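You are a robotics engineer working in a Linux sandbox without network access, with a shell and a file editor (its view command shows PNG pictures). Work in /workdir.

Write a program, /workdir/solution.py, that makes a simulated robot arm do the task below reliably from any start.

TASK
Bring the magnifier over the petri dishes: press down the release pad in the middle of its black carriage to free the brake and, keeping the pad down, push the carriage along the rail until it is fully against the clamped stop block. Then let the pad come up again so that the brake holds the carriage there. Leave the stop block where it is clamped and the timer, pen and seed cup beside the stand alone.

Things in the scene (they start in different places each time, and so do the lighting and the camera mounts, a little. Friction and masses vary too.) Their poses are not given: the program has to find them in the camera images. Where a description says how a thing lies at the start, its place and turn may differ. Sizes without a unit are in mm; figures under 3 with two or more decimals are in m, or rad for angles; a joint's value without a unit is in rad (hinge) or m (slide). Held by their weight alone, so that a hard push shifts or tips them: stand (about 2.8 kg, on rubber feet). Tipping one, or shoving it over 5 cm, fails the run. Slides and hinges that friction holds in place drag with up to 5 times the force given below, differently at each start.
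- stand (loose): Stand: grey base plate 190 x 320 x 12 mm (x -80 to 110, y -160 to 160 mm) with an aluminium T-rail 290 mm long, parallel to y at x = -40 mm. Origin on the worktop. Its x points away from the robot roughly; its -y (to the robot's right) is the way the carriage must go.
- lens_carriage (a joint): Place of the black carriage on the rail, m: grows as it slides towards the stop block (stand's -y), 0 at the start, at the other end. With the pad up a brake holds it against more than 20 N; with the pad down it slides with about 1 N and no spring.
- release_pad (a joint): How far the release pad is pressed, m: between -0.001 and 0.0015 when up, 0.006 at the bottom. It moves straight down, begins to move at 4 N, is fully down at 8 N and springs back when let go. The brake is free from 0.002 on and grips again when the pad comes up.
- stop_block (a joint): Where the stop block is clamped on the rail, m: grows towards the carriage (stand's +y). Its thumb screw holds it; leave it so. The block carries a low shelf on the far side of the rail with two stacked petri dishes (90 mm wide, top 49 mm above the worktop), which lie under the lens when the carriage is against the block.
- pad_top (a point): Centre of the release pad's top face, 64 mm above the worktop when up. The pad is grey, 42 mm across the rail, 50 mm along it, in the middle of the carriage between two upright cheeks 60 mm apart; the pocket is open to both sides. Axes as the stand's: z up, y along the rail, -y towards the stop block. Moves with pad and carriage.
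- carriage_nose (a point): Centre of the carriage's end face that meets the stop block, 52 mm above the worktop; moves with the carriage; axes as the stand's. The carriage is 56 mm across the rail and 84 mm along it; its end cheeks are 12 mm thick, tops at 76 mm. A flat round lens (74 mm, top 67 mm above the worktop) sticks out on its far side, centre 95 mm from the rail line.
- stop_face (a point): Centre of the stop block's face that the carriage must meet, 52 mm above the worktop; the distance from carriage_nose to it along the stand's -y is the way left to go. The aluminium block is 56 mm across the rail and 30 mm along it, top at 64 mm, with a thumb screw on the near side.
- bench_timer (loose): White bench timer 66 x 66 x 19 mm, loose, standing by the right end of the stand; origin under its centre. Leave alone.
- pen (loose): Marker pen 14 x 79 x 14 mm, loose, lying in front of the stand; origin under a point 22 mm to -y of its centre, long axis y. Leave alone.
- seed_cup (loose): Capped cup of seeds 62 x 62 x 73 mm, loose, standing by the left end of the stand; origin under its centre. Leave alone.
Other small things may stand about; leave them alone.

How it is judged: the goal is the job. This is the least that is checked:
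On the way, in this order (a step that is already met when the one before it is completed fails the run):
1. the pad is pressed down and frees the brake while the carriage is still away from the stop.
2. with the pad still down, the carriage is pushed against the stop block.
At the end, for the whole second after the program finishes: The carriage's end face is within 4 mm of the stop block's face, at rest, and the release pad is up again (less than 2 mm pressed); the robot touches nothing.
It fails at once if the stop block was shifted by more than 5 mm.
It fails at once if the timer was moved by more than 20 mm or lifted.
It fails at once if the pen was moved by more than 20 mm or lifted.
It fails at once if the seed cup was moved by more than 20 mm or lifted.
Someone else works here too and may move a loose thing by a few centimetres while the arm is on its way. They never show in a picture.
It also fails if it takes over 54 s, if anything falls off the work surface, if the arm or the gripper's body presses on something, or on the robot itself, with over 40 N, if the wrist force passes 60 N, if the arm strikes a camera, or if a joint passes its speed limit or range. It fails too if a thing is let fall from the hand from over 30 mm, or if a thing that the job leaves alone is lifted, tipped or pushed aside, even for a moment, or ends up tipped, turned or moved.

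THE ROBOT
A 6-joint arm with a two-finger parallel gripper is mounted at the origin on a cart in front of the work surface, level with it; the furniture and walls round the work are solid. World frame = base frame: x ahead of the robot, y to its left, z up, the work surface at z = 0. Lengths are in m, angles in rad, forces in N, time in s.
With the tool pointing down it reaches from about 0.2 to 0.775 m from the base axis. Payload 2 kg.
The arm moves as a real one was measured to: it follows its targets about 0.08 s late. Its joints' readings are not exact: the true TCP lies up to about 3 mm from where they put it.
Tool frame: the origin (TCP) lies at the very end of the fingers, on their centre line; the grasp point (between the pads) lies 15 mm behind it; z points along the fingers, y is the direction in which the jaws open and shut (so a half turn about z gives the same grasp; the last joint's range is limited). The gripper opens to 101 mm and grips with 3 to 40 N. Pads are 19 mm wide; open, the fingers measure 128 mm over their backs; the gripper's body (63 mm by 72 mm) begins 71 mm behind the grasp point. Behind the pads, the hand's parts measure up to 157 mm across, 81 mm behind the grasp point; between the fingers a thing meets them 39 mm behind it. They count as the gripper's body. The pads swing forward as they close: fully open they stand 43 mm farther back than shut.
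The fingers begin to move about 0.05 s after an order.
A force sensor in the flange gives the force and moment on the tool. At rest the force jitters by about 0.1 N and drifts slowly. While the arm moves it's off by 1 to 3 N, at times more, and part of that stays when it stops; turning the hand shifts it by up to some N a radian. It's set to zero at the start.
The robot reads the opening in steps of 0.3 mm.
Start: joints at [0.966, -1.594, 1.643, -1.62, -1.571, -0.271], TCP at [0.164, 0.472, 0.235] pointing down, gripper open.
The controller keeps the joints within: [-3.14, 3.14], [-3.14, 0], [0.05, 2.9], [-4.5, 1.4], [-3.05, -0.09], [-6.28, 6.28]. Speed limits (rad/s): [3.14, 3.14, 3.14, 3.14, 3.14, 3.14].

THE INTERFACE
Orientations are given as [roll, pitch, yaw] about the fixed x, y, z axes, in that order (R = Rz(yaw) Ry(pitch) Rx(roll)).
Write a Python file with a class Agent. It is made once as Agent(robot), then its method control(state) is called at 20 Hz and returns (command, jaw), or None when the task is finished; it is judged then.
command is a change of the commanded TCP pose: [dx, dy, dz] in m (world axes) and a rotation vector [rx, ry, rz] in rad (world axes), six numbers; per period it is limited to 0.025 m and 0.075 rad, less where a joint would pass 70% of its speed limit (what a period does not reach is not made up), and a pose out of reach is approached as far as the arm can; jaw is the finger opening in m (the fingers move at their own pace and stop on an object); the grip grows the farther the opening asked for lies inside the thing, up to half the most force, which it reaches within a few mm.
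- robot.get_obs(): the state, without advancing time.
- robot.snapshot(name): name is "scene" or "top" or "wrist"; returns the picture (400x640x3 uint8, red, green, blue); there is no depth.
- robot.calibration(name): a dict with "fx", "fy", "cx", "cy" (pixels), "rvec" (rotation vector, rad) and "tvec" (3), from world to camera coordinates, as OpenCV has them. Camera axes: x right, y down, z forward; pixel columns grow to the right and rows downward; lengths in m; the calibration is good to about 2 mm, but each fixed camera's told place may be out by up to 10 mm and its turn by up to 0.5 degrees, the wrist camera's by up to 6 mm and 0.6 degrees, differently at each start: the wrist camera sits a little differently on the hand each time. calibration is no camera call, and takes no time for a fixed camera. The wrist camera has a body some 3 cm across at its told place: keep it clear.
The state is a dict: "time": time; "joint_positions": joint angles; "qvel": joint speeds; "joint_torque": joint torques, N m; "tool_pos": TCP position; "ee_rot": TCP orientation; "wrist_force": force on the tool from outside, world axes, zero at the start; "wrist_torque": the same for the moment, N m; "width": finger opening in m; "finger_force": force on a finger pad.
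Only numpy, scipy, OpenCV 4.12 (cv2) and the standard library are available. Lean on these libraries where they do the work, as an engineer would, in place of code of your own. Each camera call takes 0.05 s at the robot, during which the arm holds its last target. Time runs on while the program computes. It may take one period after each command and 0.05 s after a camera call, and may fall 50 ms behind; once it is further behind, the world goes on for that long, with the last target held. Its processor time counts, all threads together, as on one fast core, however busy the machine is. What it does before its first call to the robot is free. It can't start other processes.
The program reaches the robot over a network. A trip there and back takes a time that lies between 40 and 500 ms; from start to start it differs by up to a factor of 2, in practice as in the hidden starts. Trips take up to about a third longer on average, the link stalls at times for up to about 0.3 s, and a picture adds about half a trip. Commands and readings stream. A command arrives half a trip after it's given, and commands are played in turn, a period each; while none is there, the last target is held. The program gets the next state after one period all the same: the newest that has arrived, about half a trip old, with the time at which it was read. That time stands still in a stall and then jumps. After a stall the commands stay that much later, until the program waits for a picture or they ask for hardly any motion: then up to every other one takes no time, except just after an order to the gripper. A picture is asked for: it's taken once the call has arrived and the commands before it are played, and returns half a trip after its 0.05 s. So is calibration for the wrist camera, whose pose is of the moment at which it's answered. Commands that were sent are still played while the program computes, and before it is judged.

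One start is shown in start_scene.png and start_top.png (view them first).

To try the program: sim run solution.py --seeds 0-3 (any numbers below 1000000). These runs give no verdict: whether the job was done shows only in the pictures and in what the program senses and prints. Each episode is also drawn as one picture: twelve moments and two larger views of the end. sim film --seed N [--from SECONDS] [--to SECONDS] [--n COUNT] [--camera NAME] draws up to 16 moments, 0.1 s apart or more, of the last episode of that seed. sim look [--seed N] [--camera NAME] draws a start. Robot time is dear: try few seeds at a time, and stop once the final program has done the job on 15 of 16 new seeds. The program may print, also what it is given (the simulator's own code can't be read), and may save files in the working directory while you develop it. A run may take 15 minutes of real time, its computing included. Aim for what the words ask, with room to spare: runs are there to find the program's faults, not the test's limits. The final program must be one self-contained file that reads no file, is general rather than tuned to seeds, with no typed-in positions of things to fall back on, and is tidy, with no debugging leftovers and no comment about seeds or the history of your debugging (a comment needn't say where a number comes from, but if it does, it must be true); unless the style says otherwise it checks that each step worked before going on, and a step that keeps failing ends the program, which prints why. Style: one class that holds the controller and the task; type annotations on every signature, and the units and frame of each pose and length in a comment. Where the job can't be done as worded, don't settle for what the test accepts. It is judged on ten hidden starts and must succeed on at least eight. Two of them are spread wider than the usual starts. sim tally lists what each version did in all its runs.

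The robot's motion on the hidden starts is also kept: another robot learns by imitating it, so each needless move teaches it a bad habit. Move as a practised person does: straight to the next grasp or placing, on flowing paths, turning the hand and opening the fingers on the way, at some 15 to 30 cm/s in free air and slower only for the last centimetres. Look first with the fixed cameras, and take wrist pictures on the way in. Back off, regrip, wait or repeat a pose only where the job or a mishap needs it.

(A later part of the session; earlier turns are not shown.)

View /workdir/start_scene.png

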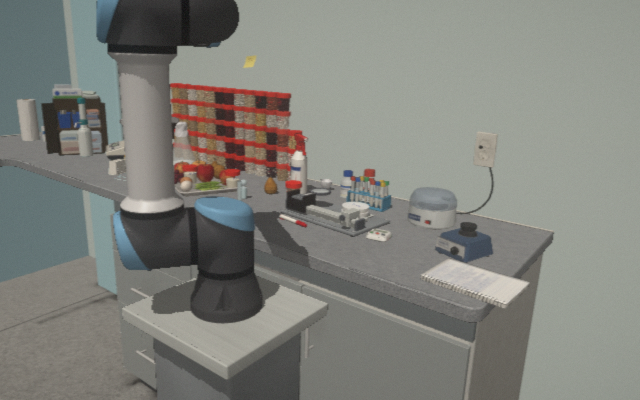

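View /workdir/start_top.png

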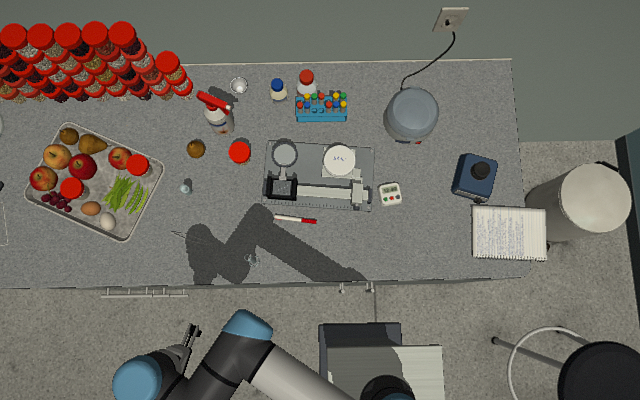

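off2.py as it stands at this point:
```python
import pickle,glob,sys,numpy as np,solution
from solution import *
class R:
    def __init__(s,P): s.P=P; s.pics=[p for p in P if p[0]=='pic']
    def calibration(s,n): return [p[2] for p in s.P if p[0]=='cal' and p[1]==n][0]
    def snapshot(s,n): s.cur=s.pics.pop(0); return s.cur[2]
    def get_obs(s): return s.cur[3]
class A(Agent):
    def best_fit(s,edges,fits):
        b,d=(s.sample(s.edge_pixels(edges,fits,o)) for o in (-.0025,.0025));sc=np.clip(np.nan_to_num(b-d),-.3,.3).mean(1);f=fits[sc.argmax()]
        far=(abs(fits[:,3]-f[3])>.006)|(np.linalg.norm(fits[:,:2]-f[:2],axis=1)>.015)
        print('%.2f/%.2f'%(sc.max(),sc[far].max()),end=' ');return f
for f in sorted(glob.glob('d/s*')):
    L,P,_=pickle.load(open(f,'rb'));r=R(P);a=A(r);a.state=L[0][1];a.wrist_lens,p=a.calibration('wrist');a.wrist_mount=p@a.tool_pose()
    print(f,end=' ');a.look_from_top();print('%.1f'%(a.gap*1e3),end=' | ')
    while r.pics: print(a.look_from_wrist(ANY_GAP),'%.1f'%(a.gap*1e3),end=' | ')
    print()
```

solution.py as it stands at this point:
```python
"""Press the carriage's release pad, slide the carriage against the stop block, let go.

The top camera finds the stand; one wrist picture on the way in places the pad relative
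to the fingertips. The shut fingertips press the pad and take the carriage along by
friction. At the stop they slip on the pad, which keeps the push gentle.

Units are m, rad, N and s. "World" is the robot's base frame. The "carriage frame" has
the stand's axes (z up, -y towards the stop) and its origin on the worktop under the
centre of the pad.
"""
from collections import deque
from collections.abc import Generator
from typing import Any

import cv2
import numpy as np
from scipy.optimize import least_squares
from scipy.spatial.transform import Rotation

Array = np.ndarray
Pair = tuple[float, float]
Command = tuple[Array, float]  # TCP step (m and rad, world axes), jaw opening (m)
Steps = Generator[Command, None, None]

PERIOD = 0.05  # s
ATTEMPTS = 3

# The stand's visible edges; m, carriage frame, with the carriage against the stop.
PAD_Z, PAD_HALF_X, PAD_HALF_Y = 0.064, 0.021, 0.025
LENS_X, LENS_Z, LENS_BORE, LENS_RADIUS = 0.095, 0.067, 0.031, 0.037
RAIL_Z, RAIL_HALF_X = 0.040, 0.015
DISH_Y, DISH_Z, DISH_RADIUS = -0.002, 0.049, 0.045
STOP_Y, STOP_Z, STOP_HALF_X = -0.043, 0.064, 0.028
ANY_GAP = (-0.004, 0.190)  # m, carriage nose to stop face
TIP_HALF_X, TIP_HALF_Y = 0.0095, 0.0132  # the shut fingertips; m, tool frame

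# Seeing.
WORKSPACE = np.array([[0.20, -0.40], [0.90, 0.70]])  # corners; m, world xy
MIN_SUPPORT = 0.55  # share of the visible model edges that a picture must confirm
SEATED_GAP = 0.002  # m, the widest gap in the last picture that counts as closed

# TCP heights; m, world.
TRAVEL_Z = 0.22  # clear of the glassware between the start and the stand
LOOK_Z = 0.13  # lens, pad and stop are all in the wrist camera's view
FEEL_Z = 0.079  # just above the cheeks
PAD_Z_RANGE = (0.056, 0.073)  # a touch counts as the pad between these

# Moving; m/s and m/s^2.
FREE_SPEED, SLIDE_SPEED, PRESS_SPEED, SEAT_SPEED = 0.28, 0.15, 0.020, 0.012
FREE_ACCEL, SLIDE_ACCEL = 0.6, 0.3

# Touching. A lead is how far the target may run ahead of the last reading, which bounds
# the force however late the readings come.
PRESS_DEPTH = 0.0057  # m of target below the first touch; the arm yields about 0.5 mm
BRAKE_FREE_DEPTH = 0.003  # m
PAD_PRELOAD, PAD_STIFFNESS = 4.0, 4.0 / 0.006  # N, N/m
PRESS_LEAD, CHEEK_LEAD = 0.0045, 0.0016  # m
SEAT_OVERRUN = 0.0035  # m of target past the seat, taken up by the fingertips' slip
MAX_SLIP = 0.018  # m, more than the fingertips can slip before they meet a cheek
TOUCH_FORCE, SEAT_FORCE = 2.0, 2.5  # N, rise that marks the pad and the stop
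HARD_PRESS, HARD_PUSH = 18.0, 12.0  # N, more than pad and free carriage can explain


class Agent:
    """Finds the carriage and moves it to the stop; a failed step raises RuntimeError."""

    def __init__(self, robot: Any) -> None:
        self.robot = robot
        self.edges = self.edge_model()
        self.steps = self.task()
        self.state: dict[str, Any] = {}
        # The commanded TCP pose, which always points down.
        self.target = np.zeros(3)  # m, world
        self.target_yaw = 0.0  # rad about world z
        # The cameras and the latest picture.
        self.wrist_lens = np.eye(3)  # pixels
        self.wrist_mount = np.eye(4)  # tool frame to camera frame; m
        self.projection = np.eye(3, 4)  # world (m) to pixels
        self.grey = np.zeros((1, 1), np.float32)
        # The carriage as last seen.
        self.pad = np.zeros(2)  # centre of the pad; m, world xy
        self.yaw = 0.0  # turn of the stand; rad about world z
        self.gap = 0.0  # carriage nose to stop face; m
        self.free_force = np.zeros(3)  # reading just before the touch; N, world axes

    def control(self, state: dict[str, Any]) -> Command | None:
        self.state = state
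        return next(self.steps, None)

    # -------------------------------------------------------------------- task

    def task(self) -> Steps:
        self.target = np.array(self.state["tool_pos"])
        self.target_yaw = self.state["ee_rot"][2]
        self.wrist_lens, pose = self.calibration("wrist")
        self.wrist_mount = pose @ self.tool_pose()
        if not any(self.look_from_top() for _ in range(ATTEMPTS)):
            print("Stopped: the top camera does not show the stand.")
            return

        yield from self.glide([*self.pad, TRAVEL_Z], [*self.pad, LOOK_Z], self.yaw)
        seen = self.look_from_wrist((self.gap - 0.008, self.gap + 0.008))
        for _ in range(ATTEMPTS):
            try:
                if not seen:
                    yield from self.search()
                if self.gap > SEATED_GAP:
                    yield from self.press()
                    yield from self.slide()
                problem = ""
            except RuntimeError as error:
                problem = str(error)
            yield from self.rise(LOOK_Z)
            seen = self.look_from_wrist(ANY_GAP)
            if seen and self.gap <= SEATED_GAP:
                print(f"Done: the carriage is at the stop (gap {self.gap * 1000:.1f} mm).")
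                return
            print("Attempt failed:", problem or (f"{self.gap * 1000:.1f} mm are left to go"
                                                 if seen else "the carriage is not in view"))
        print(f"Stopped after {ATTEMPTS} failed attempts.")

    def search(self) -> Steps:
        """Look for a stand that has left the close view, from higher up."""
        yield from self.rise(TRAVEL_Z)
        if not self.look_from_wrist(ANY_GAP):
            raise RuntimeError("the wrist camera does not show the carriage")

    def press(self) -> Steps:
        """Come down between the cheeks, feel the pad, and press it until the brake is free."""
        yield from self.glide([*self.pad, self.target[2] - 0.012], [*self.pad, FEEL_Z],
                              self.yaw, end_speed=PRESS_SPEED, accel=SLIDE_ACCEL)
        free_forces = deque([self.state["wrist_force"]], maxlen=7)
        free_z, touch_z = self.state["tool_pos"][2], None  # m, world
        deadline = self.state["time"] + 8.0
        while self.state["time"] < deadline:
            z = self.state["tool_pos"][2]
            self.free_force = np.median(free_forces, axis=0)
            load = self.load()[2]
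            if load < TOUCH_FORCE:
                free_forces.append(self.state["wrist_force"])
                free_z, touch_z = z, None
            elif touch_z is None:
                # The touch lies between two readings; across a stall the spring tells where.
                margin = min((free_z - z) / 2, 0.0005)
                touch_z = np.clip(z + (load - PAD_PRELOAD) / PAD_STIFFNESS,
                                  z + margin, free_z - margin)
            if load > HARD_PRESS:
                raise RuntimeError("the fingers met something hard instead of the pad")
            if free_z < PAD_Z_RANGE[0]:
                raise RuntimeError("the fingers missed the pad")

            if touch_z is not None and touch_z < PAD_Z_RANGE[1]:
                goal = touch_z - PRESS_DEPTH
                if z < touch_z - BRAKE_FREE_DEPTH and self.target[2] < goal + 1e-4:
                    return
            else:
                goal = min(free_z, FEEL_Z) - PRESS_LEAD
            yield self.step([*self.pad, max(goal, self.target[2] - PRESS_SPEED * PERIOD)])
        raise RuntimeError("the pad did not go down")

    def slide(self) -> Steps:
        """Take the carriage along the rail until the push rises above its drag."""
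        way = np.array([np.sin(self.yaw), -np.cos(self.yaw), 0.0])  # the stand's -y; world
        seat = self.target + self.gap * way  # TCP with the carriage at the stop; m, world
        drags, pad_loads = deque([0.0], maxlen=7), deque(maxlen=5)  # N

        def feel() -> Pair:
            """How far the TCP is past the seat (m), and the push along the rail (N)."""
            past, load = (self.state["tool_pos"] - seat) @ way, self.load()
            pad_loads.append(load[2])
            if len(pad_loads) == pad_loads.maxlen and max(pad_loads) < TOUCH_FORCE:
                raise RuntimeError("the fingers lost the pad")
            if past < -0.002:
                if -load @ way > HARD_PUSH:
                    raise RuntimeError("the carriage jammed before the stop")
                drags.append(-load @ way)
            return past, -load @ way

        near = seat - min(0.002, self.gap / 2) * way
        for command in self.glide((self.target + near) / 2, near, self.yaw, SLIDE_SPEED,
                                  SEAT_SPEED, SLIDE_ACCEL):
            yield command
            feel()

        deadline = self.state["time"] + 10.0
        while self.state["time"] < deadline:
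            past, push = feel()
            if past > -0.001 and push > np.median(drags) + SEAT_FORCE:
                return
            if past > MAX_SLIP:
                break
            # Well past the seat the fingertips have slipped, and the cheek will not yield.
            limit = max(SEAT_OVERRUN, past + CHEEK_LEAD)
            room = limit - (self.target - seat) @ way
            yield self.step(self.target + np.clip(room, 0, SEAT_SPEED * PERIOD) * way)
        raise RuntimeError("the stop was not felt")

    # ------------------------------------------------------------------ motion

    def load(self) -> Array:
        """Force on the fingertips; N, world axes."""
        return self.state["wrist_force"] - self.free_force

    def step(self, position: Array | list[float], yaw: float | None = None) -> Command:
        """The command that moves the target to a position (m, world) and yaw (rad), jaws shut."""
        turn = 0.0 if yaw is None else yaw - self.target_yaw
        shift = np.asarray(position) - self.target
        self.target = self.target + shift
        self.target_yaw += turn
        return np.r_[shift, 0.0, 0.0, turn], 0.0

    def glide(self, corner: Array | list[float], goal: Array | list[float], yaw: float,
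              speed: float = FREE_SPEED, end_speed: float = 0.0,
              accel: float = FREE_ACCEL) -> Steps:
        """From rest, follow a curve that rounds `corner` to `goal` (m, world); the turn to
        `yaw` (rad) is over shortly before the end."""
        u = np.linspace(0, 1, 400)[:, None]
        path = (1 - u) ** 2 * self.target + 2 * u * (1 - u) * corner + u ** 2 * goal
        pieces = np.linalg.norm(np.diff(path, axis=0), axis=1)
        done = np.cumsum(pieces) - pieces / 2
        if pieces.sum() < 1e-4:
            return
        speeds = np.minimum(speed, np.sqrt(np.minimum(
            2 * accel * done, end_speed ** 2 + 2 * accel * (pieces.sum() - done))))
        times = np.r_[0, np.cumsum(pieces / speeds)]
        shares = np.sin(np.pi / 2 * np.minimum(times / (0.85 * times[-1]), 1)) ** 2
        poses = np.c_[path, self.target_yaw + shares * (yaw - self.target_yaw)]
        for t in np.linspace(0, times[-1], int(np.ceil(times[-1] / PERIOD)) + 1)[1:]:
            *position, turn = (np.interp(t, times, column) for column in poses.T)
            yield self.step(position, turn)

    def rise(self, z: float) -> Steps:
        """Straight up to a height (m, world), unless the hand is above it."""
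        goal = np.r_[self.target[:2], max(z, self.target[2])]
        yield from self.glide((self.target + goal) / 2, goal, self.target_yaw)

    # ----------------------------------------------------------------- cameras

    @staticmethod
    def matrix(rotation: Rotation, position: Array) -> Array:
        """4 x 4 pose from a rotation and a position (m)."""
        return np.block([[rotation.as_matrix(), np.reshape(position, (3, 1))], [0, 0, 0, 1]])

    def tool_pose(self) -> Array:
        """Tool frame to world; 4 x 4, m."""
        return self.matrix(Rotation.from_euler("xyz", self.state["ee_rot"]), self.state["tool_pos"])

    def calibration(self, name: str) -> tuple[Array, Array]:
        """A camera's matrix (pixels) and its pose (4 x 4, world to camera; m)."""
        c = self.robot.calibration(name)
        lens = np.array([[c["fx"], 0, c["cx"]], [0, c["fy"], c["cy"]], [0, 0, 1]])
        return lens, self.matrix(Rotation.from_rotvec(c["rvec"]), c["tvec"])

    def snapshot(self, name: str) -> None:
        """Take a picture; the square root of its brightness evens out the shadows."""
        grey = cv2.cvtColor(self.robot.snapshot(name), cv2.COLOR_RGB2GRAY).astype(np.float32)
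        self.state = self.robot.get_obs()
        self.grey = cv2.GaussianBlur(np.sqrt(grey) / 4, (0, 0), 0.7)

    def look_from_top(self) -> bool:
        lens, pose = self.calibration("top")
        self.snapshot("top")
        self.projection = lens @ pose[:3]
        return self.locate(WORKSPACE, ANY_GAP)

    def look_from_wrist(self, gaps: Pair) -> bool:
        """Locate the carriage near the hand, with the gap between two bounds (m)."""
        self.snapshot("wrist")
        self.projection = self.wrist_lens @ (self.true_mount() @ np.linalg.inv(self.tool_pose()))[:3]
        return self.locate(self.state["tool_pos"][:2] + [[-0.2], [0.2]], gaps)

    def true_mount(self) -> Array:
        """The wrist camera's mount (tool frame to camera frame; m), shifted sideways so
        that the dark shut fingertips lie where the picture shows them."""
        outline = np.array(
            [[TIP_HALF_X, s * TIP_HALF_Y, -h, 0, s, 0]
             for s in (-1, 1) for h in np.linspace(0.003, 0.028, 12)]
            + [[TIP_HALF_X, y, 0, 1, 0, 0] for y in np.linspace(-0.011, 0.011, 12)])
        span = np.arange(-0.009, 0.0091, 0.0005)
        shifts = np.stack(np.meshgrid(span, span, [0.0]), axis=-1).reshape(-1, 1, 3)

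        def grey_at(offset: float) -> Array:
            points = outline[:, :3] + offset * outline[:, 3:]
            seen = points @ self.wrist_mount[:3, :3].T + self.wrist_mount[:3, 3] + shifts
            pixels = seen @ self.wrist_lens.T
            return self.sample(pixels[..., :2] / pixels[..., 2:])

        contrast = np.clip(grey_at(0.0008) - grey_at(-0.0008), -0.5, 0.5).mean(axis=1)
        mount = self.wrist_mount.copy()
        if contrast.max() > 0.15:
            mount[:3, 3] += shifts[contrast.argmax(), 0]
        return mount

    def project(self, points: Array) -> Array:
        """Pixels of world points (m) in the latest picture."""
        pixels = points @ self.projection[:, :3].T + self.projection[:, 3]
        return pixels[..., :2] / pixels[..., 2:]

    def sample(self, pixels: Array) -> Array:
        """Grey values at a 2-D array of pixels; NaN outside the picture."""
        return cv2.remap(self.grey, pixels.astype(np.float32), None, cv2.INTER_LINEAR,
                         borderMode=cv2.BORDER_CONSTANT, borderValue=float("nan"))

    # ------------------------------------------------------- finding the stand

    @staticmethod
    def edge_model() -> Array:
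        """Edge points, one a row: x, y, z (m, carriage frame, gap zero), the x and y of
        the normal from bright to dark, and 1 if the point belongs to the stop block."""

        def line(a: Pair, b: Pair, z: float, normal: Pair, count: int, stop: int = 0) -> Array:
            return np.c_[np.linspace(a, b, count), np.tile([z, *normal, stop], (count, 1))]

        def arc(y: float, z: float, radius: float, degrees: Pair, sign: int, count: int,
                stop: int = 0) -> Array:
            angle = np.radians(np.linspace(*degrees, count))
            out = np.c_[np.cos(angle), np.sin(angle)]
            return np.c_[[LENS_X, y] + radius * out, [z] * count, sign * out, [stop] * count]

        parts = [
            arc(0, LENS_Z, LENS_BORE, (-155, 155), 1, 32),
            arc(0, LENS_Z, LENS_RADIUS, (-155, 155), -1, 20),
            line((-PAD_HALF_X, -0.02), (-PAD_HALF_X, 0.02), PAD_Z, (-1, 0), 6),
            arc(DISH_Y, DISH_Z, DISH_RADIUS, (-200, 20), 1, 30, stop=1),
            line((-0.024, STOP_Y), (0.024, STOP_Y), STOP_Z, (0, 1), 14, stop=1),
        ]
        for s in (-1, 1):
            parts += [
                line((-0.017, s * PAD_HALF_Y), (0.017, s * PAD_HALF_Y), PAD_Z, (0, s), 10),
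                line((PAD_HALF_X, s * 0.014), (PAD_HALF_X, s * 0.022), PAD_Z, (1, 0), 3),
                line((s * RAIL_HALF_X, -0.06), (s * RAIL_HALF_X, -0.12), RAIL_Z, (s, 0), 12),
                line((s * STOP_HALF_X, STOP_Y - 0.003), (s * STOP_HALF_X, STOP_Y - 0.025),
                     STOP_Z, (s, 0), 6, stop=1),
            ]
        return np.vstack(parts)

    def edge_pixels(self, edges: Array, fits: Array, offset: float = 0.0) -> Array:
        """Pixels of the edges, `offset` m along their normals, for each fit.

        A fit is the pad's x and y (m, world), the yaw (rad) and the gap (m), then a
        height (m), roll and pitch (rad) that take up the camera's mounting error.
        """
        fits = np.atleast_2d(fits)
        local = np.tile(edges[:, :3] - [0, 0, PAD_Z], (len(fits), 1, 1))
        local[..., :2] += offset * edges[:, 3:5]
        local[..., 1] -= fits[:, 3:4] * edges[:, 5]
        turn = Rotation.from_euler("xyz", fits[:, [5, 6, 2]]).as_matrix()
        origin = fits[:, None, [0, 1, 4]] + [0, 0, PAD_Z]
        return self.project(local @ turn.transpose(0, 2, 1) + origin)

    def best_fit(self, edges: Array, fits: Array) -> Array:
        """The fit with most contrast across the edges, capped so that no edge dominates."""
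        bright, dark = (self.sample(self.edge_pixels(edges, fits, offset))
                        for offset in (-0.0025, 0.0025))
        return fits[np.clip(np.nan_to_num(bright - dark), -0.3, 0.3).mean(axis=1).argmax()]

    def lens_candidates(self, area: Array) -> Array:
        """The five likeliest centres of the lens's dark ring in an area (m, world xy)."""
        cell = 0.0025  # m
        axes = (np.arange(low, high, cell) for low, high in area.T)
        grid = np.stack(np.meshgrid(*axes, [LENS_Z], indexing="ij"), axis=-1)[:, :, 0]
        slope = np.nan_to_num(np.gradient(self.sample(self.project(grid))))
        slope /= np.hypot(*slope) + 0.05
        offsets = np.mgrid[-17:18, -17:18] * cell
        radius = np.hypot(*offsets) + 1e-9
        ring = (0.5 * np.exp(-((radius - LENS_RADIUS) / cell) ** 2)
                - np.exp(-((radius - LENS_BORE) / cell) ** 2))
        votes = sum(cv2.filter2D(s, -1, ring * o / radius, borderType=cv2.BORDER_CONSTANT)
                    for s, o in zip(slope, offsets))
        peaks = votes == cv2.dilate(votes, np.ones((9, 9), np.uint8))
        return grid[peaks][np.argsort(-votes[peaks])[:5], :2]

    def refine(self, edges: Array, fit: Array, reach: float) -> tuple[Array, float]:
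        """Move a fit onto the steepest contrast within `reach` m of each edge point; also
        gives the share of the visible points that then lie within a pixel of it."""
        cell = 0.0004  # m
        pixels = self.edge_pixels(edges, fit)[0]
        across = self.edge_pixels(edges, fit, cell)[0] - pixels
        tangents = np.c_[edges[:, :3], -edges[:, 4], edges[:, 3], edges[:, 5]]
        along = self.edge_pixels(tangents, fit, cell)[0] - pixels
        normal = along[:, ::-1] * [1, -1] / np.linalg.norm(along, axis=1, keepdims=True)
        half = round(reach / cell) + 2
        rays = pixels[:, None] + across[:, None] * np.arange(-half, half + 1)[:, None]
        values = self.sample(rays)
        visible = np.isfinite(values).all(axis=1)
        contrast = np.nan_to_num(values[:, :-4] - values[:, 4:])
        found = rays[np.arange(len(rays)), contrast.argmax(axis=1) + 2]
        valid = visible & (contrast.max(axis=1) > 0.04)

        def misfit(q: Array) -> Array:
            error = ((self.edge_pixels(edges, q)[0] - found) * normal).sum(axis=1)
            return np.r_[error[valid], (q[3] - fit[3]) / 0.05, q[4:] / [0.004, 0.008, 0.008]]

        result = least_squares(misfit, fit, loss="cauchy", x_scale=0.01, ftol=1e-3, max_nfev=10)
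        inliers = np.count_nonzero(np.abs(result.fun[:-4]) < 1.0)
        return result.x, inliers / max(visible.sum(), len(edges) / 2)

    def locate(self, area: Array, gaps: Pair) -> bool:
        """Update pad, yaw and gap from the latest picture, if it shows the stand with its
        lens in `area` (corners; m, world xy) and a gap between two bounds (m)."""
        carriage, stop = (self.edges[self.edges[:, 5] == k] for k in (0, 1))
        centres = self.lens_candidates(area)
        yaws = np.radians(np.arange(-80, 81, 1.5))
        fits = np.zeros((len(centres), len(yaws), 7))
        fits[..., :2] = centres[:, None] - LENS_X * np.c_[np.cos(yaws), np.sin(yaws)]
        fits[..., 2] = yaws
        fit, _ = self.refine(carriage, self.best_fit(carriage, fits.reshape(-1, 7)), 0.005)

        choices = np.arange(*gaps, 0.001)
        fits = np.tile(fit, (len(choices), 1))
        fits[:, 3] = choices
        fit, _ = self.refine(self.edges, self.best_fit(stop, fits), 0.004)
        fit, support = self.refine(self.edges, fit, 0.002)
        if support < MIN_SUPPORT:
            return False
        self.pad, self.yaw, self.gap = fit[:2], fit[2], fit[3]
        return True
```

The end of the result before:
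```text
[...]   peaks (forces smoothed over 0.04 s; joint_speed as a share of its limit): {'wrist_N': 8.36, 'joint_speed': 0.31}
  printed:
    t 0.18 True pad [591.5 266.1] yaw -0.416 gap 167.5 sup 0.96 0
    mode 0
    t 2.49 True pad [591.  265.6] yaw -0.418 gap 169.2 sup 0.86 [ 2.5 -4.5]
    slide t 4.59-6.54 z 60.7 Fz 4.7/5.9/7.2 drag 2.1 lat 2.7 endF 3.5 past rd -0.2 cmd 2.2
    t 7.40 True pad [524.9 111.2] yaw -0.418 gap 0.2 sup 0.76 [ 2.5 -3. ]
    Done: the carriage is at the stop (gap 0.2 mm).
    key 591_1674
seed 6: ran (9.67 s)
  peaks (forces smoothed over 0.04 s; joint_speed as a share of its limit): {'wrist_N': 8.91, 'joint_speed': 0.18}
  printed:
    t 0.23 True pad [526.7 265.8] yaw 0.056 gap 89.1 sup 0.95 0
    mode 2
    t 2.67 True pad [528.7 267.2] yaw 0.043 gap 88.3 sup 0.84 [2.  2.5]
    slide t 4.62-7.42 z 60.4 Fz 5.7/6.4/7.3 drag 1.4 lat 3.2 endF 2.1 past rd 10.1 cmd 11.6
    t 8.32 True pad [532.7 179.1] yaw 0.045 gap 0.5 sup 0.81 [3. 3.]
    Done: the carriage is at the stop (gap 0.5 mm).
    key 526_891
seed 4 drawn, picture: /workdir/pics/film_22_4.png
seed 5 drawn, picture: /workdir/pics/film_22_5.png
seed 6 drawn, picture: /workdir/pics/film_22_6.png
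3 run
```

```bash
cd /workdir; sed -i 's/PRESS_LEAD, CHEEK_LEAD = 0.0045,/PRESS_LEAD, CHEEK_LEAD = 0.004,/; s/0.28, 0.15, 0.020, 0.012/0.28, 0.15, 0.018, 0.012/' solution.py; cat solution.py devtail.py > dev.py; sim run dev.py --seeds 100-107 | grep -v drawn; python3 off2.py
```

```text
seed 100: ran (7.61 s)
  peaks (forces smoothed over 0.04 s; joint_speed as a share of its limit): {'wrist_N': 8.48, 'joint_speed': 0.2}
  printed:
    t 0.16 True pad [496.1 311.1] yaw 0.079 gap 90.2 sup 0.92 0
    t 2.20 True pad [499.5 323.5] yaw 0.067 gap 90.3 sup 0.93 [0.5 4.5]
    slide t 4.05-5.45 z 60.9 Fz 4.9/5.9/7.0 drag 1.7 lat 2.1 endF 1.5 past rd 0.3 cmd 2.2
    t 6.28 True pad [506.1 233.6] yaw 0.069 gap 0.3 sup 0.85 [0.5 4.5]
    Done: the carriage is at the stop (gap 0.3 mm).
    key 496_902
seed 101: ran (8.85 s, 0.05 s of it while the program computed)
  peaks (forces smoothed over 0.04 s; joint_speed as a share of its limit): {'wrist_N': 9.23, 'joint_speed': 0.22}
  printed:
    t 0.17 True pad [592.7 182. ] yaw -0.336 gap 146.9 sup 0.96 0
    t 2.78 True pad [593.1 182.4] yaw -0.341 gap 147.6 sup 0.92 [1.5 4.5]
    slide t 4.78-6.68 z 60.6 Fz 4.6/6.1/6.9 drag 1.7 lat 6.3 endF 3.9 past rd 1.1 cmd 3.4
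    t 7.53 True pad [542.5  43.1] yaw -0.338 gap -0.0 sup 0.79 [1.5 4.5]
    Done: the carriage is at the stop (gap -0.0 mm).
    key 592_1469
seed 102: ran (8.46 s, 0.05 s of it while the program computed)
  peaks (forces smoothed over 0.04 s; joint_speed as a share of its limit): {'wrist_N': 10.77, 'joint_speed': 0.19}
  printed:
    t 0.22 True pad [496.4 244.2] yaw 0.259 gap 115.1 sup 0.95 0
    t 2.45 True pad [484.2 235. ] yaw 0.254 gap 114.3 sup 0.94 [ 0. -3.]
    slide t 4.55-6.20 z 59.1 Fz 6.0/7.0/7.9 drag 2.0 lat 3.9 endF 2.0 past rd 0.7 cmd 3.4
    t 7.12 True pad [513.1 124.2] yaw 0.254 gap 0.2 sup 0.86 [ 0.  -2.5]
    Done: the carriage is at the stop (gap 0.2 mm).
    key 496_1151
seed 103: ran (8.1 s, 0.05 s of it while the program computed)
  peaks (forces smoothed over 0.04 s; joint_speed as a share of its limit): {'wrist_N': 10.02, 'joint_speed': 0.2}
  printed:
    t 0.19 True pad [428.5 179.1] yaw 0.360 gap 99.0 sup 0.97 0
    t 2.41 True pad [426.6 159.6] yaw 0.347 gap 99.6 sup 0.90 [3.5 3. ]
    slide t 4.41-5.91 z 59.4 Fz 6.1/6.6/7.2 drag 1.5 lat 3.0 endF 2.4 past rd 0.8 cmd 2.8
    t 6.77 True pad [461.   65.8] yaw 0.348 gap 0.8 sup 0.80 [3.5 3. ]
    Done: the carriage is at the stop (gap 0.8 mm).
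    key 428_990
seed 104: ran (8.57 s)
  peaks (forces smoothed over 0.04 s; joint_speed as a share of its limit): {'wrist_N': 9.47, 'joint_speed': 0.2}
  printed:
    t 0.20 True pad [573.6 209.4] yaw -0.192 gap 140.2 sup 0.96 0
    t 2.67 True pad [585.  203.9] yaw -0.201 gap 141.2 sup 0.97 [-0.5  3.5]
    slide t 4.57-6.37 z 60.3 Fz 5.1/6.4/7.4 drag 1.7 lat 3.8 endF 3.9 past rd 0.4 cmd 2.8
    t 7.23 True pad [556.7  65.9] yaw -0.201 gap 0.3 sup 0.82 [-0.5  3.5]
    Done: the carriage is at the stop (gap 0.3 mm).
    key 573_1402
seed 105: ran (8.32 s)
  peaks (forces smoothed over 0.04 s; joint_speed as a share of its limit): {'wrist_N': 9.58, 'joint_speed': 0.26}
  printed:
    t 0.17 True pad [547.9 282. ] yaw -0.268 gap 138.9 sup 0.95 0
    t 2.42 True pad [538.8 265.6] yaw -0.258 gap 138.4 sup 0.93 [5.5 0. ]
    slide t 4.32-6.17 z 60.9 Fz 5.1/6.1/7.1 drag 1.7 lat 7.2 endF 1.7 past rd 1.3 cmd 3.4
    t 7.00 True pad [502.  132.4] yaw -0.257 gap 0.6 sup 0.78 [6.5 0. ]
    Done: the carriage is at the stop (gap 0.6 mm).
    key 547_1388
seed 106: ran (9.02 s)
  peaks (forces smoothed over 0.04 s; joint_speed as a share of its limit): {'wrist_N': 8.98, 'joint_speed': 0.19}
  printed:
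    t 0.19 True pad [566.6 200.9] yaw -0.160 gap 90.3 sup 0.93 0
    t 2.82 True pad [570.2 205.6] yaw -0.166 gap 90.0 sup 0.96 [1.  0.5]
    slide t 5.27-6.82 z 60.6 Fz 5.7/6.1/7.0 drag 1.6 lat 2.7 endF 2.3 past rd 1.3 cmd 3.5
    t 7.68 True pad [555.8 116.1] yaw -0.163 gap 0.0 sup 0.87 [1.5 1. ]
    Done: the carriage is at the stop (gap 0.0 mm).
    key 566_903
seed 107: ran (8.61 s)
  peaks (forces smoothed over 0.04 s; joint_speed as a share of its limit): {'wrist_N': 10.39, 'joint_speed': 0.21}
  printed:
    t 0.22 True pad [470.5 117. ] yaw -0.136 gap 130.5 sup 0.98 0
    t 2.64 True pad [470.5 125.4] yaw -0.140 gap 130.4 sup 0.91 [2. 0.]
    slide t 4.58-6.39 z 59.6 Fz 5.7/6.5/7.4 drag 1.5 lat 4.9 endF 1.1 past rd 1.1 cmd 3.4
    t 7.28 True pad [452.1  -4.1] yaw -0.139 gap 0.2 sup 0.85 [2.  0.5]
    Done: the carriage is at the stop (gap 0.2 mm).
    key 470_1305
8 run
d/s428_990.pkl 0.28/0.14 0.25/0.08 99.0 | 0.26/0.18 0.27/0.14 True 99.5 | 0.26/0.17 0.24/0.09 True 0.8 | 
d/s430_1651.pkl 0.28/0.15 0.27/0.14 165.1 | 0.29/0.16 0.27/0.15 True 164.4 | 0.24/0.18 0.24/0.16 True 0.1 | 
d/s470_1305.pkl 0.30/0.18 0.26/0.10 130.5 | 0.27/0.18 0.27/0.14 True 130.4 | 0.27/0.17 0.24/0.12 True 0.2 | 
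d/s488_1200.pkl 0.28/0.17 0.21/0.08 120.1 | 0.25/0.16 0.23/0.11 True 121.0 | 0.27/0.19 0.21/0.07 True 119.9 | 0.27/0.17 0.22/0.08 True 0.4 | 
d/s496_1151.pkl 0.28/0.17 0.27/0.11 115.1 | 0.27/0.17 0.29/0.13 True 114.4 | 0.26/0.16 0.25/0.07 True 0.2 | 
d/s496_902.pkl 0.27/0.16 0.23/0.13 90.2 | 0.26/0.17 0.26/0.13 True 90.3 | 0.28/0.17 0.27/0.16 True 0.3 | 
d/s526_891.pkl 0.28/0.17 0.22/0.09 89.1 | 0.24/0.18 0.27/0.14 True 88.2 | 0.27/0.18 0.23/0.09 True 0.5 | 
d/s547_1388.pkl 0.28/0.14 0.24/0.10 138.9 | 0.27/0.19 0.28/0.12 True 138.3 | 0.24/0.18 0.23/0.09 True 0.6 | 
d/s566_903.pkl 0.29/0.18 0.19/0.13 90.3 | 0.29/0.18 0.26/0.10 True 90.1 | 0.28/0.17 0.25/0.11 True 0.0 | 
d/s573_1402.pkl 0.27/0.15 0.26/0.09 140.2 | 0.26/0.14 0.24/0.10 True 141.1 | 0.26/0.17 0.26/0.11 True 0.3 | 
d/s591_1674.pkl 0.28/0.14 0.24/0.08 167.5 | 0.18/0.12 0.08/0.07 True 169.2 | 0.23/0.17 0.21/0.07 True 0.2 | 
d/s592_1469.pkl 0.28/0.14 0.25/0.11 146.9 | 0.29/0.18 0.29/0.13 True 147.6 | 0.25/0.17 0.26/0.11 True -0.0 |
```

```bash
cd /workdir; sim film --seed 103 --from 0 --to 5 --n 6 --camera top; sim film --seed 105 --from 3 --to 7 --n 12 --camera wrist
```

```text
picture: /workdir/pics/part_0_103.png
picture: /workdir/pics/part_1_105.png
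```

View /workdir/pics/part_0_103.png

View /workdir/pics/part_1_105.png

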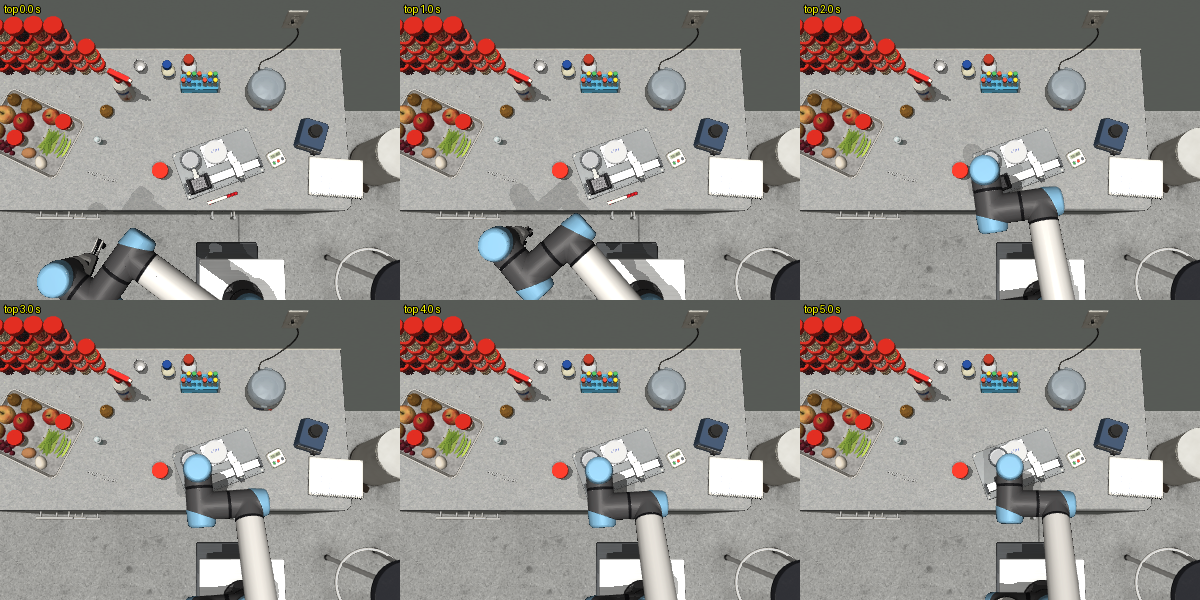

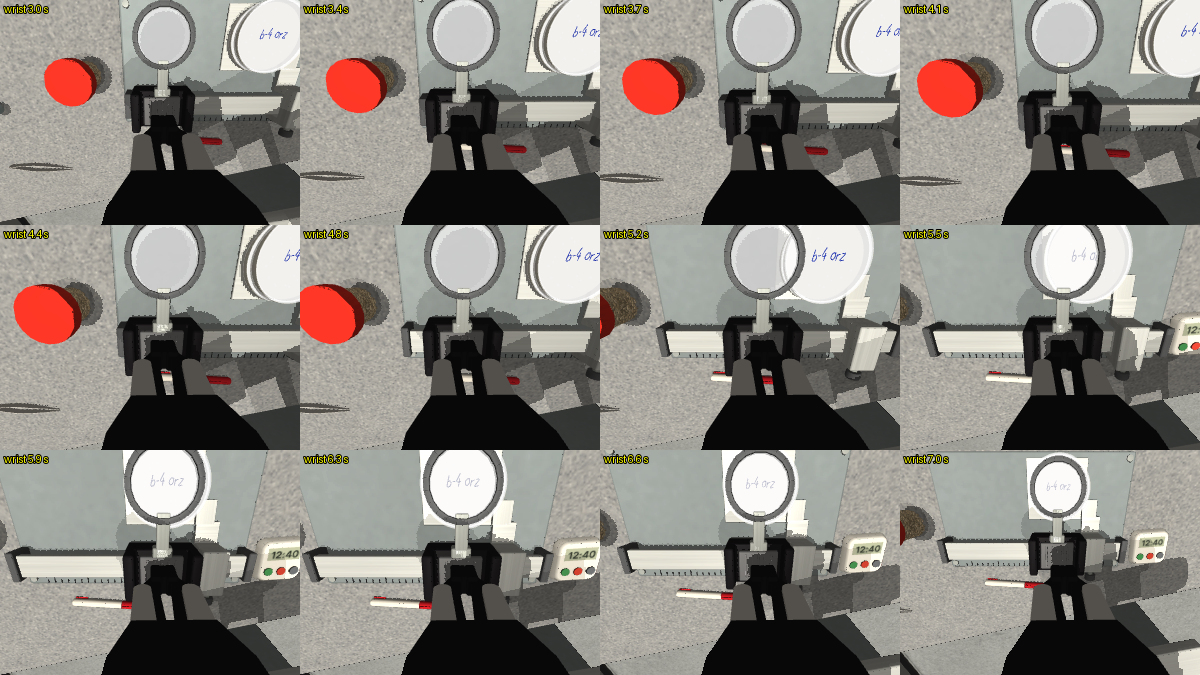

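```bash
cd /workdir; cat > off3.py <<'E'
exec(open('off2.py').read().split("class A(")[0])
for f in sorted(glob.glob('d/s*')):
    L,P,_=pickle.load(open(f,'rb'))
    for p in [p for p in P if p[0]=='pic'][1:]:
        st=p[3];print(f,'%.2f z-0.13=%.1f mm'%(st['time'],(st['tool_pos'][2]-.13)*1e3),'qvel %.3f'%abs(st['qvel']).max(),end=' | ')
    print()
E
python3 off3.py
```

```text
d/s428_990.pkl 2.41 z-0.13=0.1 mm qvel 0.027 | d/s428_990.pkl 6.77 z-0.13=-0.1 mm qvel 0.029 | 
d/s430_1651.pkl 2.16 z-0.13=0.2 mm qvel 0.032 | d/s430_1651.pkl 6.78 z-0.13=-0.1 mm qvel 0.021 | 
d/s470_1305.pkl 2.64 z-0.13=0.1 mm qvel 0.025 | d/s470_1305.pkl 7.28 z-0.13=-0.0 mm qvel 0.020 | 
d/s488_1200.pkl 2.47 z-0.13=0.0 mm qvel 0.021 | d/s488_1200.pkl 4.63 z-0.13=-0.0 mm qvel 0.016 | d/s488_1200.pkl 9.24 z-0.13=-0.0 mm qvel 0.019 | 
d/s496_1151.pkl 2.45 z-0.13=0.1 mm qvel 0.025 | d/s496_1151.pkl 7.12 z-0.13=-0.1 mm qvel 0.022 | 
d/s496_902.pkl 2.20 z-0.13=0.1 mm qvel 0.030 | d/s496_902.pkl 6.28 z-0.13=-0.2 mm qvel 0.031 | 
d/s526_891.pkl 2.67 z-0.13=-0.0 mm qvel 0.020 | d/s526_891.pkl 8.32 z-0.13=-0.0 mm qvel 0.017 | 
d/s547_1388.pkl 2.42 z-0.13=0.1 mm qvel 0.027 | d/s547_1388.pkl 7.00 z-0.13=-0.2 mm qvel 0.033 | 
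d/s566_903.pkl 2.82 z-0.13=0.1 mm qvel 0.029 | d/s566_903.pkl 7.68 z-0.13=-0.0 mm qvel 0.022 | 
d/s573_1402.pkl 2.67 z-0.13=0.0 mm qvel 0.022 | d/s573_1402.pkl 7.23 z-0.13=-0.0 mm qvel 0.020 | 
d/s591_1674.pkl 2.49 z-0.13=0.1 mm qvel 0.026 | d/s591_1674.pkl 7.40 z-0.13=-0.1 mm qvel 0.028 | 
d/s592_1469.pkl 2.78 z-0.13=0.1 mm qvel 0.028 | d/s592_1469.pkl 7.53 z-0.13=-0.1 mm qvel 0.028 |
```

```bash
cd /workdir; python3 - <<'E'
s=open('solution.py').read()
def rep(a,b):
    global s
    assert s.count(a)==1,a
    s=s.replace(a,b)
rep('''        """Tool frame to world; 4 x 4, m."""
        return self.matrix(Rotation.from_euler("xyz", self.state["ee_rot"]), self.state["tool_pos"])
''','''        """Tool frame to world (4 x 4; m) when a picture is taken: by then the commands are
        played and the hand is at its target, while the readings may be stale."""
        return self.matrix(Rotation.from_euler("xyz", [np.pi, 0, self.target_yaw]), self.target)
''')
rep('''        self.projection = self.wrist_lens @ (self.true_mount() @ np.linalg.inv(self.tool_pose()))[:3]
        return self.locate(self.state["tool_pos"][:2] + [[-0.2], [0.2]], gaps)
''','''        pose = self.true_mount() @ np.linalg.inv(self.tool_pose())
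        self.projection = self.wrist_lens @ pose[:3]
        return self.locate(self.target[:2] + [[-0.2], [0.2]], gaps)
''')
rep("""        seen = self.look_from_wrist((self.gap - 0.008, self.gap + 0.008))
""","""        # The stand may have been moved meanwhile, but the brake has kept the gap.
        seen = self.look_from_wrist((self.gap - 0.004, self.gap + 0.004))
""")
rep("""TRAVEL_Z = 0.22  # clear""","""TRAVEL_Z = 0.22  # keeps the path clear""")
rep("""MAX_SLIP = 0.018  # m, more than the fingertips can slip before they meet a cheek""","""MAX_SLIP = 0.018  # m; from the middle of the pad the fingers meet a cheek after 0.010""")
open('solution.py','w').write(s)
E
awk 'length>100' solution.py; sim run solution.py --seeds 2000-2015 > final.txt; grep -v drawn final.txt | grep -v printed; grep drawn final.txt | head -3; sim tally
```

```text
seed 2000: ran (8.36 s)
  peaks (forces smoothed over 0.04 s; joint_speed as a share of its limit): {'wrist_N': 9.33, 'joint_speed': 0.19}
    Done: the carriage is at the stop (gap 0.3 mm).
seed 2001: ran (8.8 s)
  peaks (forces smoothed over 0.04 s; joint_speed as a share of its limit): {'wrist_N': 9.9, 'joint_speed': 0.19}
    Done: the carriage is at the stop (gap -0.1 mm).
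seed 2002: ran (8.35 s, 0.05 s of it while the program computed)
  peaks (forces smoothed over 0.04 s; joint_speed as a share of its limit): {'wrist_N': 8.04, 'joint_speed': 0.27}
    Done: the carriage is at the stop (gap 0.1 mm).
seed 2003: ran (8.01 s, 0.05 s of it while the program computed)
  peaks (forces smoothed over 0.04 s; joint_speed as a share of its limit): {'wrist_N': 9.25, 'joint_speed': 0.2}
    Done: the carriage is at the stop (gap 0.0 mm).
seed 2004: ran (8.17 s)
  peaks (forces smoothed over 0.04 s; joint_speed as a share of its limit): {'wrist_N': 9.62, 'joint_speed': 0.2}
    Done: the carriage is at the stop (gap 0.1 mm).
seed 2005: ran (8.51 s)
  peaks (forces smoothed over 0.04 s; joint_speed as a share of its limit): {'wrist_N': 9.06, 'joint_speed': 0.18}
    Done: the carriage is at the stop (gap 0.2 mm).
seed 2006: ran (8.86 s)
  peaks (forces smoothed over 0.04 s; joint_speed as a share of its limit): {'wrist_N': 8.27, 'joint_speed': 0.24}
    Done: the carriage is at the stop (gap 0.2 mm).
seed 2007: ran (8.12 s)
  peaks (forces smoothed over 0.04 s; joint_speed as a share of its limit): {'wrist_N': 9.35, 'joint_speed': 0.18}
    Done: the carriage is at the stop (gap 0.4 mm).
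seed 2008: ran (8.11 s)
  peaks (forces smoothed over 0.04 s; joint_speed as a share of its limit): {'wrist_N': 9.18, 'joint_speed': 0.21}
    Done: the carriage is at the stop (gap -0.0 mm).
seed 2009: ran (8.17 s)
  peaks (forces smoothed over 0.04 s; joint_speed as a share of its limit): {'wrist_N': 9.41, 'joint_speed': 0.21}
    Done: the carriage is at the stop (gap 0.2 mm).
seed 2010: ran (7.94 s)
  peaks (forces smoothed over 0.04 s; joint_speed as a share of its limit): {'wrist_N': 9.33, 'joint_speed': 0.19}
    Done: the carriage is at the stop (gap 0.2 mm).
seed 2011: ran (8.46 s)
  peaks (forces smoothed over 0.04 s; joint_speed as a share of its limit): {'wrist_N': 9.32, 'joint_speed': 0.2}
    Done: the carriage is at the stop (gap 0.7 mm).
seed 2012: ran (8.27 s)
  peaks (forces smoothed over 0.04 s; joint_speed as a share of its limit): {'wrist_N': 8.8, 'joint_speed': 0.19}
    Done: the carriage is at the stop (gap 0.1 mm).
seed 2013: ran (8.27 s)
  peaks (forces smoothed over 0.04 s; joint_speed as a share of its limit): {'wrist_N': 10.54, 'joint_speed': 0.21}
    Done: the carriage is at the stop (gap 0.2 mm).
seed 2014: ran (7.92 s)
  peaks (forces smoothed over 0.04 s; joint_speed as a share of its limit): {'wrist_N': 9.77, 'joint_speed': 0.18}
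    Done: the carriage is at the stop (gap 0.3 mm).
seed 2015: ran (8.53 s)
  peaks (forces smoothed over 0.04 s; joint_speed as a share of its limit): {'wrist_N': 9.14, 'joint_speed': 0.18}
    Done: the carriage is at the stop (gap 0.6 mm).
16 run
seed 2000 drawn, picture: /workdir/pics/film_46_2000.png
seed 2001 drawn, picture: /workdir/pics/film_46_2001.png
seed 2002 drawn, picture: /workdir/pics/film_46_2002.png
version 1, probe.py: 6 runs, on seeds 0-5; peak wrist force 0 N, highest fall 0 mm, largest shift of a thing to be left alone 0 mm
version 2, probe2.py: 6 runs, on seeds 0-5; peak wrist force 1 N, highest fall 0 mm, largest shift of a thing to be left alone 0 mm
version 3, probe3.py: 3 runs, on seeds 0-2; peak wrist force 30 N, highest fall 0 mm, largest shift of a thing to be left alone 2 mm
version 4, dev.py: 4 runs, on seeds 3-6; peak wrist force 9 N, highest fall 0 mm, largest shift of a thing to be left alone 0 mm
version 5, mis.py: 3 runs, on seeds 4-6; peak wrist force 49 N, highest fall 0 mm, largest shift of a thing to be left alone 0 mm
version 6, dev.py: 8 runs, on seeds 100-107; peak wrist force 11 N, highest fall 0 mm, largest shift of a thing to be left alone 0 mm
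version 7, solution.py as it stands: 16 runs, on seeds 2000-2015; peak wrist force 10 N, highest fall 0 mm, largest shift of a thing to be left alone 0 mm
```

```bash
cd /workdir; python3 -c "
import cv2,numpy as np
I=[cv2.imread(f'pics/film_46_{s}.png')[675:975,80:560] for s in range(2000,2016)]
cv2.imwrite('z.png',np.vstack([np.hstack(I[i:i+4]) for i in range(0,16,4)]))"; mkdir -p dev; mv probe*.py dev.py devtail.py mis.py off*.py fit.py coarse.py ortho.py show.py t.py vision_v0.py final.txt z2.png d dev/; rm -rf __pycache__; sed -n 20,135p solution.py
```

View /workdir/z.png

```text
Array = np.ndarray
Pair = tuple[float, float]
Command = tuple[Array, float]  # TCP step (m and rad, world axes), jaw opening (m)
Steps = Generator[Command, None, None]

PERIOD = 0.05  # s
ATTEMPTS = 3

# The stand's visible edges; m, carriage frame, with the carriage against the stop.
PAD_Z, PAD_HALF_X, PAD_HALF_Y = 0.064, 0.021, 0.025
LENS_X, LENS_Z, LENS_BORE, LENS_RADIUS = 0.095, 0.067, 0.031, 0.037
RAIL_Z, RAIL_HALF_X = 0.040, 0.015
DISH_Y, DISH_Z, DISH_RADIUS = -0.002, 0.049, 0.045
STOP_Y, STOP_Z, STOP_HALF_X = -0.043, 0.064, 0.028
ANY_GAP = (-0.004, 0.190)  # m, carriage nose to stop face
TIP_HALF_X, TIP_HALF_Y = 0.0095, 0.0132  # the shut fingertips; m, tool frame

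# Seeing.
WORKSPACE = np.array([[0.20, -0.40], [0.90, 0.70]])  # corners; m, world xy
MIN_SUPPORT = 0.55  # share of the visible model edges that a picture must confirm
SEATED_GAP = 0.002  # m, the widest gap in the last picture that counts as closed

# TCP heights; m, world.
TRAVEL_Z = 0.22  # keeps the path clear of the glassware between the start and the stand
LOOK_Z = 0.13  # lens, pad and stop are all in the wrist camera's view
FEEL_Z = 0.079  # just above the cheeks
PAD_Z_RANGE = (0.056, 0.073)  # a touch counts as the pad between these

# Moving; m/s and m/s^2.
FREE_SPEED, SLIDE_SPEED, PRESS_SPEED, SEAT_SPEED = 0.28, 0.15, 0.018, 0.012
FREE_ACCEL, SLIDE_ACCEL = 0.6, 0.3

# Touching. A lead is how far the target may run ahead of the last reading, which bounds
# the force however late the readings come.
PRESS_DEPTH = 0.0057  # m of target below the first touch; the arm yields about 0.5 mm
BRAKE_FREE_DEPTH = 0.003  # m
PAD_PRELOAD, PAD_STIFFNESS = 4.0, 4.0 / 0.006  # N, N/m
PRESS_LEAD, CHEEK_LEAD = 0.004, 0.0016  # m
SEAT_OVERRUN = 0.0035  # m of target past the seat, taken up by the fingertips' slip
MAX_SLIP = 0.018  # m; from the middle of the pad the fingers meet a cheek after 0.010
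TOUCH_FORCE, SEAT_FORCE = 2.0, 2.5  # N, rise that marks the pad and the stop
HARD_PRESS, HARD_PUSH = 18.0, 12.0  # N, more than pad and free carriage can explain


class Agent:
    """Finds the carriage and moves it to the stop; a failed step raises RuntimeError."""

    def __init__(self, robot: Any) -> None:
        self.robot = robot
        self.edges = self.edge_model()
        self.steps = self.task()
        self.state: dict[str, Any] = {}
        # The commanded TCP pose, which always points down.
        self.target = np.zeros(3)  # m, world
        self.target_yaw = 0.0  # rad about world z
        # The cameras and the latest picture.
        self.wrist_lens = np.eye(3)  # pixels
        self.wrist_mount = np.eye(4)  # tool frame to camera frame; m
        self.projection = np.eye(3, 4)  # world (m) to pixels
        self.grey = np.zeros((1, 1), np.float32)
        # The carriage as last seen.
        self.pad = np.zeros(2)  # centre of the pad; m, world xy
        self.yaw = 0.0  # turn of the stand; rad about world z
        self.gap = 0.0  # carriage nose to stop face; m
        self.free_force = np.zeros(3)  # reading just before the touch; N, world axes

    def control(self, state: dict[str, Any]) -> Command | None:
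        self.state = state
        return next(self.steps, None)

    # -------------------------------------------------------------------- task

    def task(self) -> Steps:
        self.target = np.array(self.state["tool_pos"])
        self.target_yaw = self.state["ee_rot"][2]
        self.wrist_lens, pose = self.calibration("wrist")
        self.wrist_mount = pose @ self.tool_pose()
        if not any(self.look_from_top() for _ in range(ATTEMPTS)):
            print("Stopped: the top camera does not show the stand.")
            return

        yield from self.glide([*self.pad, TRAVEL_Z], [*self.pad, LOOK_Z], self.yaw)
        # The stand may have been moved meanwhile, but the brake has kept the gap.
        seen = self.look_from_wrist((self.gap - 0.004, self.gap + 0.004))
        for _ in range(ATTEMPTS):
            try:
                if not seen:
                    yield from self.search()
                if self.gap > SEATED_GAP:
                    yield from self.press()
                    yield from self.slide()
                problem = ""
            except RuntimeError as error:
                problem = str(error)
            yield from self.rise(LOOK_Z)
            seen = self.look_from_wrist(ANY_GAP)
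            if seen and self.gap <= SEATED_GAP:
                print(f"Done: the carriage is at the stop (gap {self.gap * 1000:.1f} mm).")
                return
            print("Attempt failed:", problem or (f"{self.gap * 1000:.1f} mm are left to go"
                                                 if seen else "the carriage is not in view"))
        print(f"Stopped after {ATTEMPTS} failed attempts.")

    def search(self) -> Steps:
        """Look for a stand that has left the close view, from higher up."""
        yield from self.rise(TRAVEL_Z)
        if not self.look_from_wrist(ANY_GAP):
            raise RuntimeError("the wrist camera does not show the carriage")

    def press(self) -> Steps:
        """Come down between the cheeks, feel the pad, and press it until the brake is free."""
        yield from self.glide([*self.pad, self.target[2] - 0.012], [*self.pad, FEEL_Z],
                              self.yaw, end_speed=PRESS_SPEED, accel=SLIDE_ACCEL)
        free_forces = deque([self.state["wrist_force"]], maxlen=7)
        free_z, touch_z = self.state["tool_pos"][2], None  # m, world
        deadline = self.state["time"] + 8.0
```

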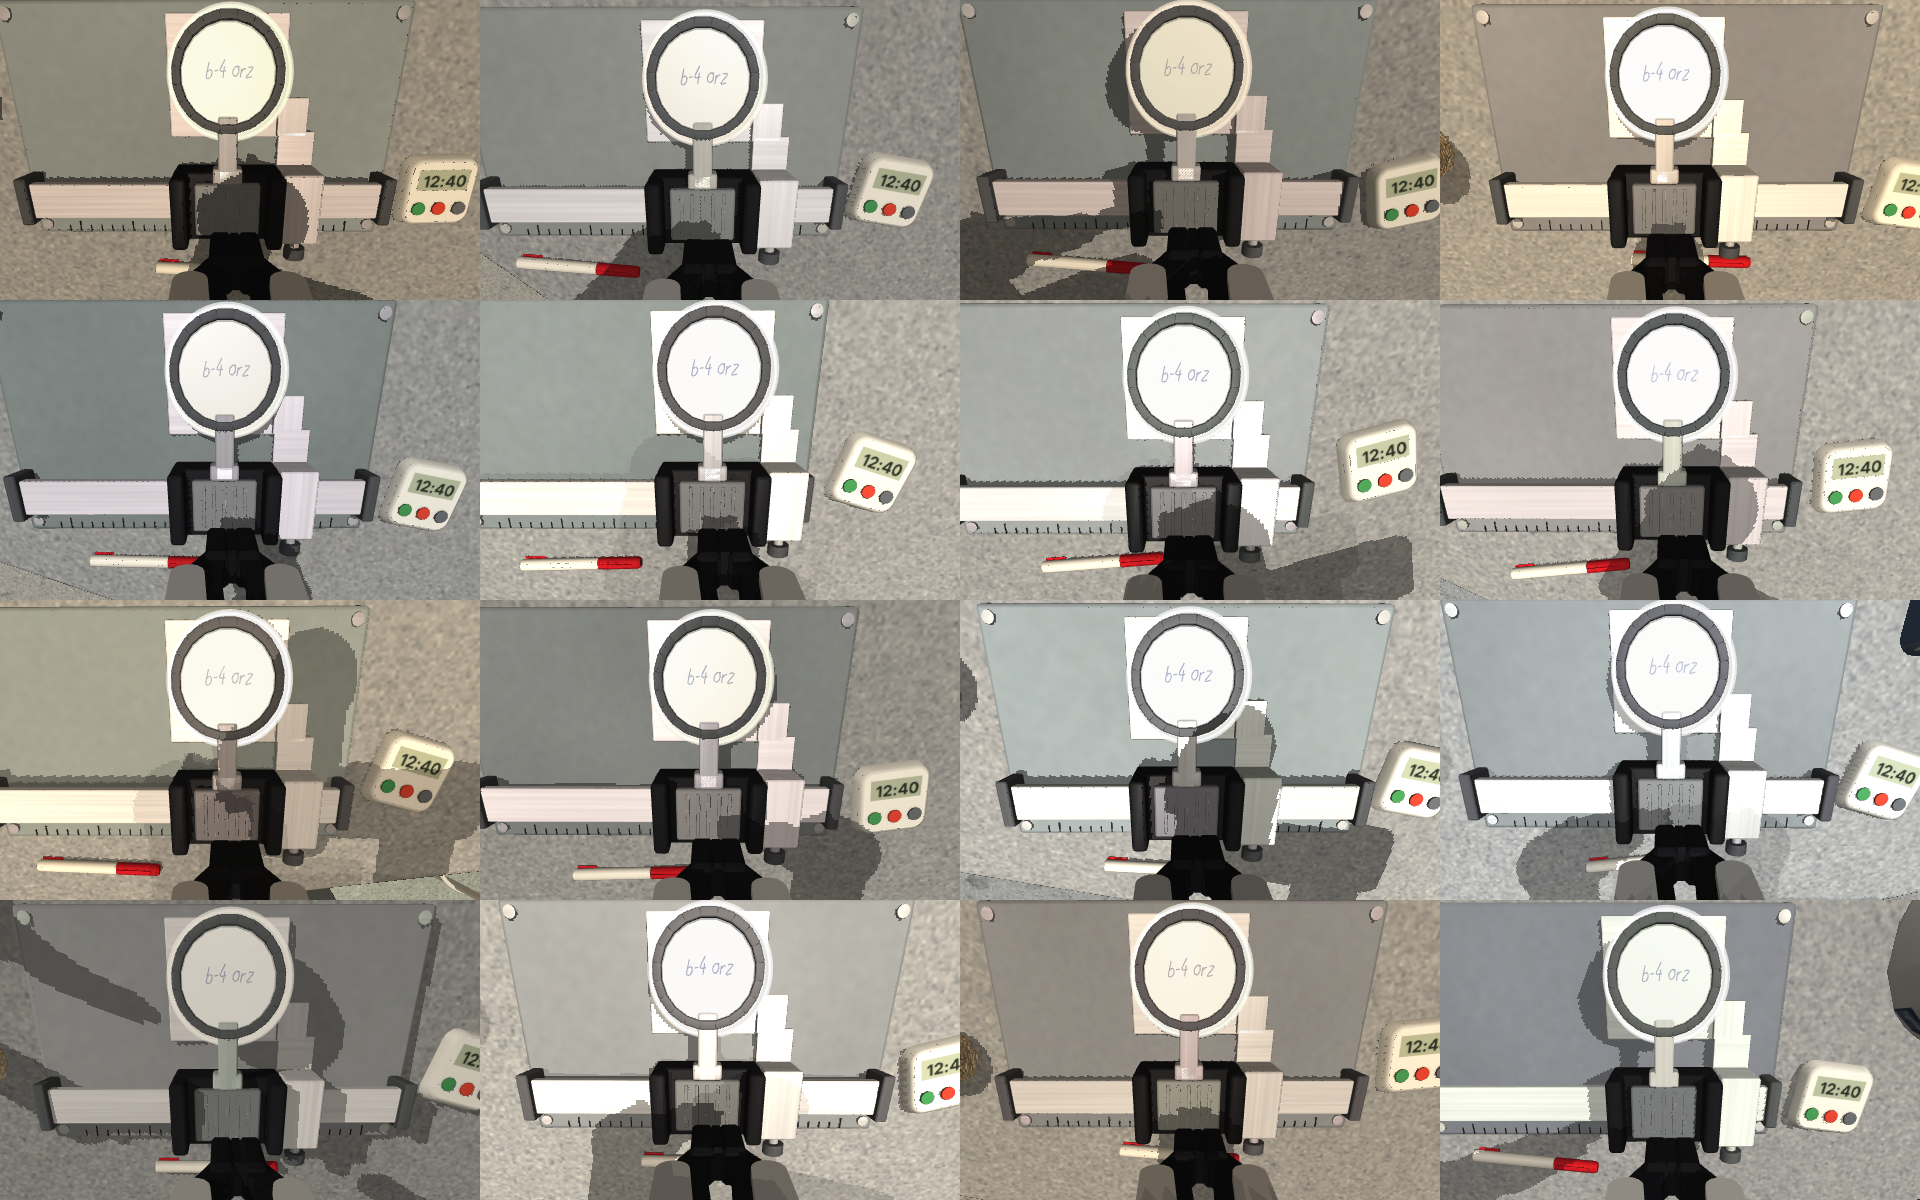

